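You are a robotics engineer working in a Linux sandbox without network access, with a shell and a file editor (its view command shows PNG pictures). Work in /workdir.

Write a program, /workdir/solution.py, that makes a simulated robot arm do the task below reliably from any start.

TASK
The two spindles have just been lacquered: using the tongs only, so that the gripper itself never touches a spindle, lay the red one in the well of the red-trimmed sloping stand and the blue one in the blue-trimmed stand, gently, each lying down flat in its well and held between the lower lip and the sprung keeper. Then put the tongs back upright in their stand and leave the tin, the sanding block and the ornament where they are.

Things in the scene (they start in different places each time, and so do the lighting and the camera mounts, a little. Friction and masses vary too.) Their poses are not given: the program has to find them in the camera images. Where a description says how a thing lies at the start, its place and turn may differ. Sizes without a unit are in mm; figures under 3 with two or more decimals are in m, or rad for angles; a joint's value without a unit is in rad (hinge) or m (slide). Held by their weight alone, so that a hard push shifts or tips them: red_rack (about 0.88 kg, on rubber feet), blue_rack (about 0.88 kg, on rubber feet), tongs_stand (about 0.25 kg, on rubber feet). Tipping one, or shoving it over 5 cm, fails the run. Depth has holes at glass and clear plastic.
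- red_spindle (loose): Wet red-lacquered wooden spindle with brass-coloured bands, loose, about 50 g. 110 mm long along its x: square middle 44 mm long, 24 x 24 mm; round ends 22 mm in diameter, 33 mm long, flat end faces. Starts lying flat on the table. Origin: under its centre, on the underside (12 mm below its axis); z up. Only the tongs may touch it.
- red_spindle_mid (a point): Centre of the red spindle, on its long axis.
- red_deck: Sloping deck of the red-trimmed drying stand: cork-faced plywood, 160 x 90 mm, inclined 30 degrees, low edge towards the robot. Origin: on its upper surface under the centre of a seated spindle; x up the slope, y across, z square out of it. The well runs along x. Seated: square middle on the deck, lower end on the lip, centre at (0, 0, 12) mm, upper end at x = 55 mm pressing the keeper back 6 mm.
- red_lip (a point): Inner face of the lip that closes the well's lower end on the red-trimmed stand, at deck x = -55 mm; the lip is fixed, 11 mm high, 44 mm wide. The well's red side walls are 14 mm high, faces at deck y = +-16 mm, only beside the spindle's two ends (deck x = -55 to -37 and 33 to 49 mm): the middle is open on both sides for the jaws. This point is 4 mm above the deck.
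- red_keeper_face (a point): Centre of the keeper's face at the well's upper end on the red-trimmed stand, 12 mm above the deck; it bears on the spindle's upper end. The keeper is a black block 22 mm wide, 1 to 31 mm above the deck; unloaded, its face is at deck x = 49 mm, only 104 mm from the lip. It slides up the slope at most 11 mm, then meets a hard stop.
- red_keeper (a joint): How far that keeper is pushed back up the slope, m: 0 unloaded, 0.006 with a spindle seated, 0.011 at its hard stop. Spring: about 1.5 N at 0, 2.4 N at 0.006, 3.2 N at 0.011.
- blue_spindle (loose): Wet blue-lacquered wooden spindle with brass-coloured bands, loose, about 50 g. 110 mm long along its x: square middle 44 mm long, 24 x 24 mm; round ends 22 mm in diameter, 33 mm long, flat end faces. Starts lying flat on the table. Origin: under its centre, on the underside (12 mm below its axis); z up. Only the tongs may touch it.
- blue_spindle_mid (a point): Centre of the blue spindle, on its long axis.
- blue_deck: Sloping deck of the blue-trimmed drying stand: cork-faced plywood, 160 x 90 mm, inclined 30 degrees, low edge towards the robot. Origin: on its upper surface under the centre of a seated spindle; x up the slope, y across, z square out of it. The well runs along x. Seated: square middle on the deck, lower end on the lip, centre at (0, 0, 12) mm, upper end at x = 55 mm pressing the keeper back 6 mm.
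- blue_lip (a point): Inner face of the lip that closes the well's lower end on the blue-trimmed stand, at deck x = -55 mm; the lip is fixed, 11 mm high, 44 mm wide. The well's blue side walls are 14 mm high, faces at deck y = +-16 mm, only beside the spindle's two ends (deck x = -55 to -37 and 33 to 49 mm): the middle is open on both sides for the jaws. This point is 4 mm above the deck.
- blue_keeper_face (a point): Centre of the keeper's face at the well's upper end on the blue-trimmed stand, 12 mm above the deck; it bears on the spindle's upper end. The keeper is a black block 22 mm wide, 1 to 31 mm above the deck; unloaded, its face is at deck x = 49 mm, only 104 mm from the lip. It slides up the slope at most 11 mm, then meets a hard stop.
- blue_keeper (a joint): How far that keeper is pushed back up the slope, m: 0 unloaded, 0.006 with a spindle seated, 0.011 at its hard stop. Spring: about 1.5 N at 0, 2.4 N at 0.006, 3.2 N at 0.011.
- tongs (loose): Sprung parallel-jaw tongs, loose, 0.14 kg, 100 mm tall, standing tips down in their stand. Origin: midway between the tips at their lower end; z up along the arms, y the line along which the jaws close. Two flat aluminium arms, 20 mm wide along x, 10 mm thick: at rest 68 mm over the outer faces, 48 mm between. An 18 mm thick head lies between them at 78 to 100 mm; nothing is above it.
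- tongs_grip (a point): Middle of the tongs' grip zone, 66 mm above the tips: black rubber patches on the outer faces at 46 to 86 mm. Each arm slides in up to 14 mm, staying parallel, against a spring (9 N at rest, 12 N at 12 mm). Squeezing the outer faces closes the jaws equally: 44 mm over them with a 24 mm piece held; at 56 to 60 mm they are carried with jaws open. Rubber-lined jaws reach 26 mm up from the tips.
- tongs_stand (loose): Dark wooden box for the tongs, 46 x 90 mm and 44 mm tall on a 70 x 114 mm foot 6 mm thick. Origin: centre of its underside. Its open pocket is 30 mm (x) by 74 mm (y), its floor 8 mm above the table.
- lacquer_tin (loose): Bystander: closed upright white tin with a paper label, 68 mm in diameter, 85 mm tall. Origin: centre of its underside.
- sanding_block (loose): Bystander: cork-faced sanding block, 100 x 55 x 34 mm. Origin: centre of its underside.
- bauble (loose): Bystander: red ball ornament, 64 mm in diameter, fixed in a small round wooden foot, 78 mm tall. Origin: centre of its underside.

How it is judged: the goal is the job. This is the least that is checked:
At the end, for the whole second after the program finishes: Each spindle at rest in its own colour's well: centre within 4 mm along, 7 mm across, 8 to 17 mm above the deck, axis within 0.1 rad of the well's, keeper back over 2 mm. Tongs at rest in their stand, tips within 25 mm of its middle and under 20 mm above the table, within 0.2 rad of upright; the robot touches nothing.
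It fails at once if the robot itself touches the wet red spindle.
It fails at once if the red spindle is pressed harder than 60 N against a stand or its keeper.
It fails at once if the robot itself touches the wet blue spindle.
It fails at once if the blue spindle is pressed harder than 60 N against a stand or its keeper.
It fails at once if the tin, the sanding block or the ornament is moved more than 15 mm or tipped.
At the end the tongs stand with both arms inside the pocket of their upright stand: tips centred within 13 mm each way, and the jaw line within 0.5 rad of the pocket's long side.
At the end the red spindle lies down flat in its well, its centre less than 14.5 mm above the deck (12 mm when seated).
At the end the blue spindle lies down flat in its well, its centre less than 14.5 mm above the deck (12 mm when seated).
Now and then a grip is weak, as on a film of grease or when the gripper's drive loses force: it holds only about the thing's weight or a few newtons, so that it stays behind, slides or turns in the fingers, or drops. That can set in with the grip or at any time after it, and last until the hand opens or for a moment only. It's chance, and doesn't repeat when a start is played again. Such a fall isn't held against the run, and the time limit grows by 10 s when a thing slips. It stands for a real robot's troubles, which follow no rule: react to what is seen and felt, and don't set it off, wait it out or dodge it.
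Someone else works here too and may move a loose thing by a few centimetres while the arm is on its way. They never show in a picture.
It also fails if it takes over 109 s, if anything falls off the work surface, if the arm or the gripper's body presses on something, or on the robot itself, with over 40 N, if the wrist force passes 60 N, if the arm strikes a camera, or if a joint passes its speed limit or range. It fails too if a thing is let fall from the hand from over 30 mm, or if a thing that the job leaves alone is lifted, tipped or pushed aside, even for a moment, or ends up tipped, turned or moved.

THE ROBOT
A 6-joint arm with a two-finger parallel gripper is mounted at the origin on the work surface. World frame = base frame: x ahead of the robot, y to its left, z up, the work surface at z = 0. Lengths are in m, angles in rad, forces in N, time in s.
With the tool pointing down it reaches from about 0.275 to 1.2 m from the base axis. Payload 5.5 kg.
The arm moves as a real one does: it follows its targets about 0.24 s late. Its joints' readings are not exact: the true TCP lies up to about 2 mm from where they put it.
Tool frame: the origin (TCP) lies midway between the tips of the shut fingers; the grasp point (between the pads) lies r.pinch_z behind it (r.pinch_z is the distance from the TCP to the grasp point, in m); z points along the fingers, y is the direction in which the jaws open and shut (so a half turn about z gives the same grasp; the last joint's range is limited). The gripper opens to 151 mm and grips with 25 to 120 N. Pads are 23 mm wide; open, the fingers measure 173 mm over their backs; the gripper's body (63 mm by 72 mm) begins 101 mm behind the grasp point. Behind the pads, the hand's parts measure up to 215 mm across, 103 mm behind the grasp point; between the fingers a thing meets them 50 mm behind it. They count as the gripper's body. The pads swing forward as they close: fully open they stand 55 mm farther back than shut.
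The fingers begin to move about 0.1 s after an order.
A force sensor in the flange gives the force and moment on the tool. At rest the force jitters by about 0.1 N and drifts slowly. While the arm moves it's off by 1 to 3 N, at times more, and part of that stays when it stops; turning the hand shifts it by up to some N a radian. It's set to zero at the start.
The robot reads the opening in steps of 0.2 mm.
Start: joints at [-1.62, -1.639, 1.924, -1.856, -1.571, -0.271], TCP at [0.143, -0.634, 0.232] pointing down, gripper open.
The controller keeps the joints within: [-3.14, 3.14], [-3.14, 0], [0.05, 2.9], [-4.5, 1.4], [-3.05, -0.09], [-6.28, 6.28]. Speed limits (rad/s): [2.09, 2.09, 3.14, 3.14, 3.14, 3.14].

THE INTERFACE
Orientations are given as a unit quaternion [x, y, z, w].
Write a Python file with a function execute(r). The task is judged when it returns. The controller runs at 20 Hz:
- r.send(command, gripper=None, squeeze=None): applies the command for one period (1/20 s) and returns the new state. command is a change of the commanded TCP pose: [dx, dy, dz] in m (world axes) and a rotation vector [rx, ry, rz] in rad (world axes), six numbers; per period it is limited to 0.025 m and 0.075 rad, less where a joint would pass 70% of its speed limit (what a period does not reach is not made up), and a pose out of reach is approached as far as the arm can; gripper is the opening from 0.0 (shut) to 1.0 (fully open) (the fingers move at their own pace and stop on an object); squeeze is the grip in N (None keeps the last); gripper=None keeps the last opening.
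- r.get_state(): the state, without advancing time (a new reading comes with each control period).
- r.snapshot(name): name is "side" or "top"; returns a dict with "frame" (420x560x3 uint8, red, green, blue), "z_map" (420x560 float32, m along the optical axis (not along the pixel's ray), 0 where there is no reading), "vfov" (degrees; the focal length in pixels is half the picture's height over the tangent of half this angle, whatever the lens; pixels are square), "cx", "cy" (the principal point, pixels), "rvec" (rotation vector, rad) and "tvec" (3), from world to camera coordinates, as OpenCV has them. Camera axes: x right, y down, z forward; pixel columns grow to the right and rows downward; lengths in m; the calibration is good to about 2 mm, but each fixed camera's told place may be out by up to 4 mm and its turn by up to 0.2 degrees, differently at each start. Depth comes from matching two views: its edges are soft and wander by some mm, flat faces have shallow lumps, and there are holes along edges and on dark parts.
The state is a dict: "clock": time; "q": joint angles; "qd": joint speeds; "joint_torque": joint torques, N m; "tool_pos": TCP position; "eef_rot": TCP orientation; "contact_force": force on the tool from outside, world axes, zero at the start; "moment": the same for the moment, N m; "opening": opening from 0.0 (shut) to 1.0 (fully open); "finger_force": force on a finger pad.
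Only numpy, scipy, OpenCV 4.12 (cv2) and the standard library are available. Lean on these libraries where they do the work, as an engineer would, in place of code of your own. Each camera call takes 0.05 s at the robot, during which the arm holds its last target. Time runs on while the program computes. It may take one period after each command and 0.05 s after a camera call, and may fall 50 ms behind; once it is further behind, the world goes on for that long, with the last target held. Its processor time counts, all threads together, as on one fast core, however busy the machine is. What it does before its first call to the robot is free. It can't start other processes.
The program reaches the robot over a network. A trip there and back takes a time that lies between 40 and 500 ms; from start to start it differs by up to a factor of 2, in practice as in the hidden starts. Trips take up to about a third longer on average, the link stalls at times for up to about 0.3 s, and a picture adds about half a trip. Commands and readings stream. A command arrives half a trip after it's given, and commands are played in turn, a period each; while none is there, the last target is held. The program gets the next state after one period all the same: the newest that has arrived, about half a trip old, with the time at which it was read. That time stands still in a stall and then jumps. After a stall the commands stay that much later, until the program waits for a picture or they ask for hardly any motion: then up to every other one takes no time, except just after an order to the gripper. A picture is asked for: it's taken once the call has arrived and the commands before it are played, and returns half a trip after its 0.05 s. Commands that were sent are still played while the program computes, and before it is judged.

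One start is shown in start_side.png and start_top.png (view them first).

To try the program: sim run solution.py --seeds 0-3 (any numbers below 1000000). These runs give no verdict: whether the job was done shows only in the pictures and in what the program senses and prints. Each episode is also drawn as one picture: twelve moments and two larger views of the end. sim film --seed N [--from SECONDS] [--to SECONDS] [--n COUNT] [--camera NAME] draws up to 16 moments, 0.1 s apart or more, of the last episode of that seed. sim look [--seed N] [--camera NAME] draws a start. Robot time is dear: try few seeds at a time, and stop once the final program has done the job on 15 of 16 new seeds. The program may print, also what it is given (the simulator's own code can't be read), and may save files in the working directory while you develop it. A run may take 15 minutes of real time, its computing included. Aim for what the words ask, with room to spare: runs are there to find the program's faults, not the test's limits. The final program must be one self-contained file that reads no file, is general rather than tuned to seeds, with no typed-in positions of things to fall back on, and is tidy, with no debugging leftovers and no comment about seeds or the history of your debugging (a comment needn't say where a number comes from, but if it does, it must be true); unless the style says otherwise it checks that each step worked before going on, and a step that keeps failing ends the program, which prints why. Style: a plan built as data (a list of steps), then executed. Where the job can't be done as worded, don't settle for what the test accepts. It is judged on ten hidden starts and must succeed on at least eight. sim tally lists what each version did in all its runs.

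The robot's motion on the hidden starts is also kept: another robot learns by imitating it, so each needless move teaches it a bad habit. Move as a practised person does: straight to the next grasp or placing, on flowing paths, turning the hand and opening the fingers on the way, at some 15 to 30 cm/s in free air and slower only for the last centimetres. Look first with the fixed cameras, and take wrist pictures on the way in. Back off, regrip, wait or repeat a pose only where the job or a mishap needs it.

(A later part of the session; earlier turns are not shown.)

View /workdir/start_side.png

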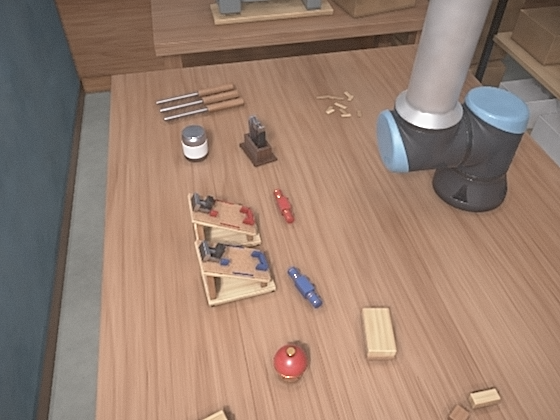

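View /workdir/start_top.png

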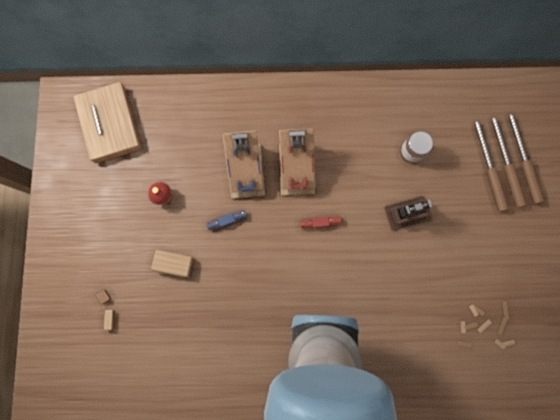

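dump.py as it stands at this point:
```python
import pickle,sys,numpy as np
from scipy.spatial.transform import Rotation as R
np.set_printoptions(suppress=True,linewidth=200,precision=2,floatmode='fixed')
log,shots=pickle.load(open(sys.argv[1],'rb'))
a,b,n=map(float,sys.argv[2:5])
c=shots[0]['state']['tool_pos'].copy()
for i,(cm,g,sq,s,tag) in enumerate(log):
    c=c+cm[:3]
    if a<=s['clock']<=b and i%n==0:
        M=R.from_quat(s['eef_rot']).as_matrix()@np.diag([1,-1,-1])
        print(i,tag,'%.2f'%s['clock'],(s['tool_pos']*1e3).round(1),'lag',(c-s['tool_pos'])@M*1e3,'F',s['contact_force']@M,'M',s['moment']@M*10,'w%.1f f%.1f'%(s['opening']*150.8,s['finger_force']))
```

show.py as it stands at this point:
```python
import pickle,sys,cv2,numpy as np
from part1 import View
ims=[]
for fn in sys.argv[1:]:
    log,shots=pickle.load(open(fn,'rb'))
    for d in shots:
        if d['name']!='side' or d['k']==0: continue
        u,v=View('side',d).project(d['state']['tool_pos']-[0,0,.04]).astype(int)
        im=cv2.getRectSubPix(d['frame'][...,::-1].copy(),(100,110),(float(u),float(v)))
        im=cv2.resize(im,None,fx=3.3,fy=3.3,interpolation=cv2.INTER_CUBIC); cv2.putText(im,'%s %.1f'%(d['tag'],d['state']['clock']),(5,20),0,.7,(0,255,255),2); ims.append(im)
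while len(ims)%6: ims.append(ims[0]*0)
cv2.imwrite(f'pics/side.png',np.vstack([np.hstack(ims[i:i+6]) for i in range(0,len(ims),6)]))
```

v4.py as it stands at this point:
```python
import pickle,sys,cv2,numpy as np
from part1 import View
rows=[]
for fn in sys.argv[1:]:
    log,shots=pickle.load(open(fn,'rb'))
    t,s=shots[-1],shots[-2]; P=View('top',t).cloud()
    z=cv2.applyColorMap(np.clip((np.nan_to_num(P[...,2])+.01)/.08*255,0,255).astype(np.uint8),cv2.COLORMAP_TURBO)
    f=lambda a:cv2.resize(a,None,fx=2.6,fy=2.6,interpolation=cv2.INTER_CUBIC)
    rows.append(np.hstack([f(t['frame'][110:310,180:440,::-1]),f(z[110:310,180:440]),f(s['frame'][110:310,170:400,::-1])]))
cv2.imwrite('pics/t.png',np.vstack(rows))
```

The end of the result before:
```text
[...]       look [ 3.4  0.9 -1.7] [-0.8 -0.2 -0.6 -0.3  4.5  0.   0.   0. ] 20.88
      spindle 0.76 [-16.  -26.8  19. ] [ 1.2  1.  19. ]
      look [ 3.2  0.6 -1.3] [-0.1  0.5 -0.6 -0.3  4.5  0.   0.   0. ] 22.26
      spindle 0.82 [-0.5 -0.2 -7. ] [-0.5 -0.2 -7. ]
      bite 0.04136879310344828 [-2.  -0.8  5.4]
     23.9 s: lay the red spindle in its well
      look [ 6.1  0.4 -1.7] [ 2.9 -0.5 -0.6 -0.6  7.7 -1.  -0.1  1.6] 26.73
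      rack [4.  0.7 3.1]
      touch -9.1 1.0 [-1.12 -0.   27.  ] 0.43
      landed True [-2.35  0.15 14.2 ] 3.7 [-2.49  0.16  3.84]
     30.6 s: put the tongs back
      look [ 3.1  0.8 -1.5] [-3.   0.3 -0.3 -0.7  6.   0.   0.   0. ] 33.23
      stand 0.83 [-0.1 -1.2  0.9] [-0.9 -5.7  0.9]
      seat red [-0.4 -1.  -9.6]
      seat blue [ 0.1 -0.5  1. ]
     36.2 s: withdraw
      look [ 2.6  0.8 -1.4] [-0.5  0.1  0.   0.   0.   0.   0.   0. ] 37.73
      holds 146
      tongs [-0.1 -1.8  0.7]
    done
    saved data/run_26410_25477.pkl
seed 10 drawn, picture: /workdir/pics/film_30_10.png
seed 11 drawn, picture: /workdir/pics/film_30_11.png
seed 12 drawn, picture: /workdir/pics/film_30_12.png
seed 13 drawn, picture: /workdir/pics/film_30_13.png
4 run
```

```bash
cd /workdir; cat > plot.py <<'E'
import pickle,sys,cv2,numpy as np
log,shots=pickle.load(open(sys.argv[1],'rb'))
t=np.array([l[3]['clock'] for l in log]); P=np.array([l[3]['tool_pos'] for l in log]); k=np.r_[True,np.diff(t)>.01]
F=np.array([l[3]['contact_force'] for l in log])[k];t=t[k];P=P[k]
v=np.linalg.norm(np.gradient(P,t,axis=0),axis=1)
im=np.full((1000,1800,3),255,np.uint8)
def pl(x,y,c): cv2.polylines(im,[np.c_[x,y].astype(np.int32)],False,c,2,cv2.LINE_AA)
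for s in range(0,45,1): cv2.line(im,(s*45,0),(s*45,400),(230,230,230)); cv2.putText(im,str(s),(s*45,415),0,.4,(0,0,0))
pl(t*45,400-v*1200,(0,0,200)); pl(t*45,400-P[:,2]*1200,(200,0,0))
pl(500-P[:,1]*1000-200,1000-P[:,0]*800,(0,0,0)); pl(1100+(P[:,0]-.4)*2500,1000-P[:,2]*2500,(0,100,0))
cv2.imwrite('pics/t.png',im)
E
python3 plot.py data/run_26410_25477.pkl; python3 dump.py data/run_26410_25477.pkl 25.7 27.2 1 | cut -c1-110; python3 show.py data/run_26407_25478.pkl data/run_26410_25477.pkl
```

View /workdir/pics/t.png

View /workdir/pics/side.png

```text
450 lay the red spindle in its well 25.73 [508.40  86.50 140.20] lag [ 29.80 -79.10   5.16] F [-0.16 -7.31 -2.
451 lay the red spindle in its well 25.78 [515.00  81.00 141.90] lag [ 34.59 -72.97   0.49] F [-0.37 -6.56 -1.
452 lay the red spindle in its well 25.82 [519.70  77.00 143.20] lag [ 39.31 -68.41  -4.56] F [-0.15 -7.22 -1.
453 lay the red spindle in its well 25.88 [526.50  71.50 144.80] lag [ 42.95 -60.10 -10.17] F [-0.64 -5.73 -2.
454 lay the red spindle in its well 25.93 [531.40  67.60 145.90] lag [ 45.03 -54.00 -14.13] F [-1.39 -6.29 -2.
455 lay the red spindle in its well 25.98 [538.30  62.20 147.40] lag [ 44.56 -44.39 -17.40] F [-0.83 -5.20 -2.
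456 lay the red spindle in its well 26.02 [543.30  58.40 148.30] lag [ 43.12 -37.54 -18.92] F [-1.79 -5.82 -2.
457 lay the red spindle in its well 26.08 [550.10  53.50 149.50] lag [ 39.43 -28.51 -19.70] F [-2.37 -5.43 -2.
458 lay the red spindle in its well 26.12 [554.90  50.30 150.30] lag [ 36.19 -22.75 -19.66] F [-2.78 -5.44 -3.
459 lay the red spindle in its well 26.18 [560.40  46.80 151.10] lag [ 32.03 -16.65 -19.15] F [-1.96 -4.64 -2.
460 lay the red spindle in its well 26.23 [566.60  43.40 151.80] lag [ 27.03 -10.98 -17.81] F [-1.83 -5.10 -3.
461 lay the red spindle in its well 26.28 [571.90  41.40 151.90] lag [ 22.69  -7.42 -15.95] F [-2.30 -5.25 -1.
462 lay the red spindle in its well 26.32 [575.40  40.30 151.80] lag [ 19.79  -5.64 -14.42] F [-1.70 -4.63 -2.
463 lay the red spindle in its well 26.38 [582.10  39.00 151.30] lag [ 14.32  -3.16 -11.00] F [-1.36 -3.63 -2.
464 lay the red spindle in its well 27.05 [599.90  37.80 148.60] lag [ 0.47 -0.09 -0.38] F [-1.95 -4.05 -2.29]
465 lay the red spindle in its well 27.10 [599.90  37.80 148.50] lag [ 0.69 -0.07 -1.52] F [-1.59 -4.13 -2.52]
466 lay the red spindle in its well 27.16 [600.00  37.80 148.50] lag [ 1.22 -0.04 -4.08] F [-1.71 -3.74 -2.64]
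467 lay the red spindle in its well 27.19 [600.00  37.80 148.50] lag [ 2.07 -0.01 -8.09] F [-1.63 -3.77 -2.44]
```

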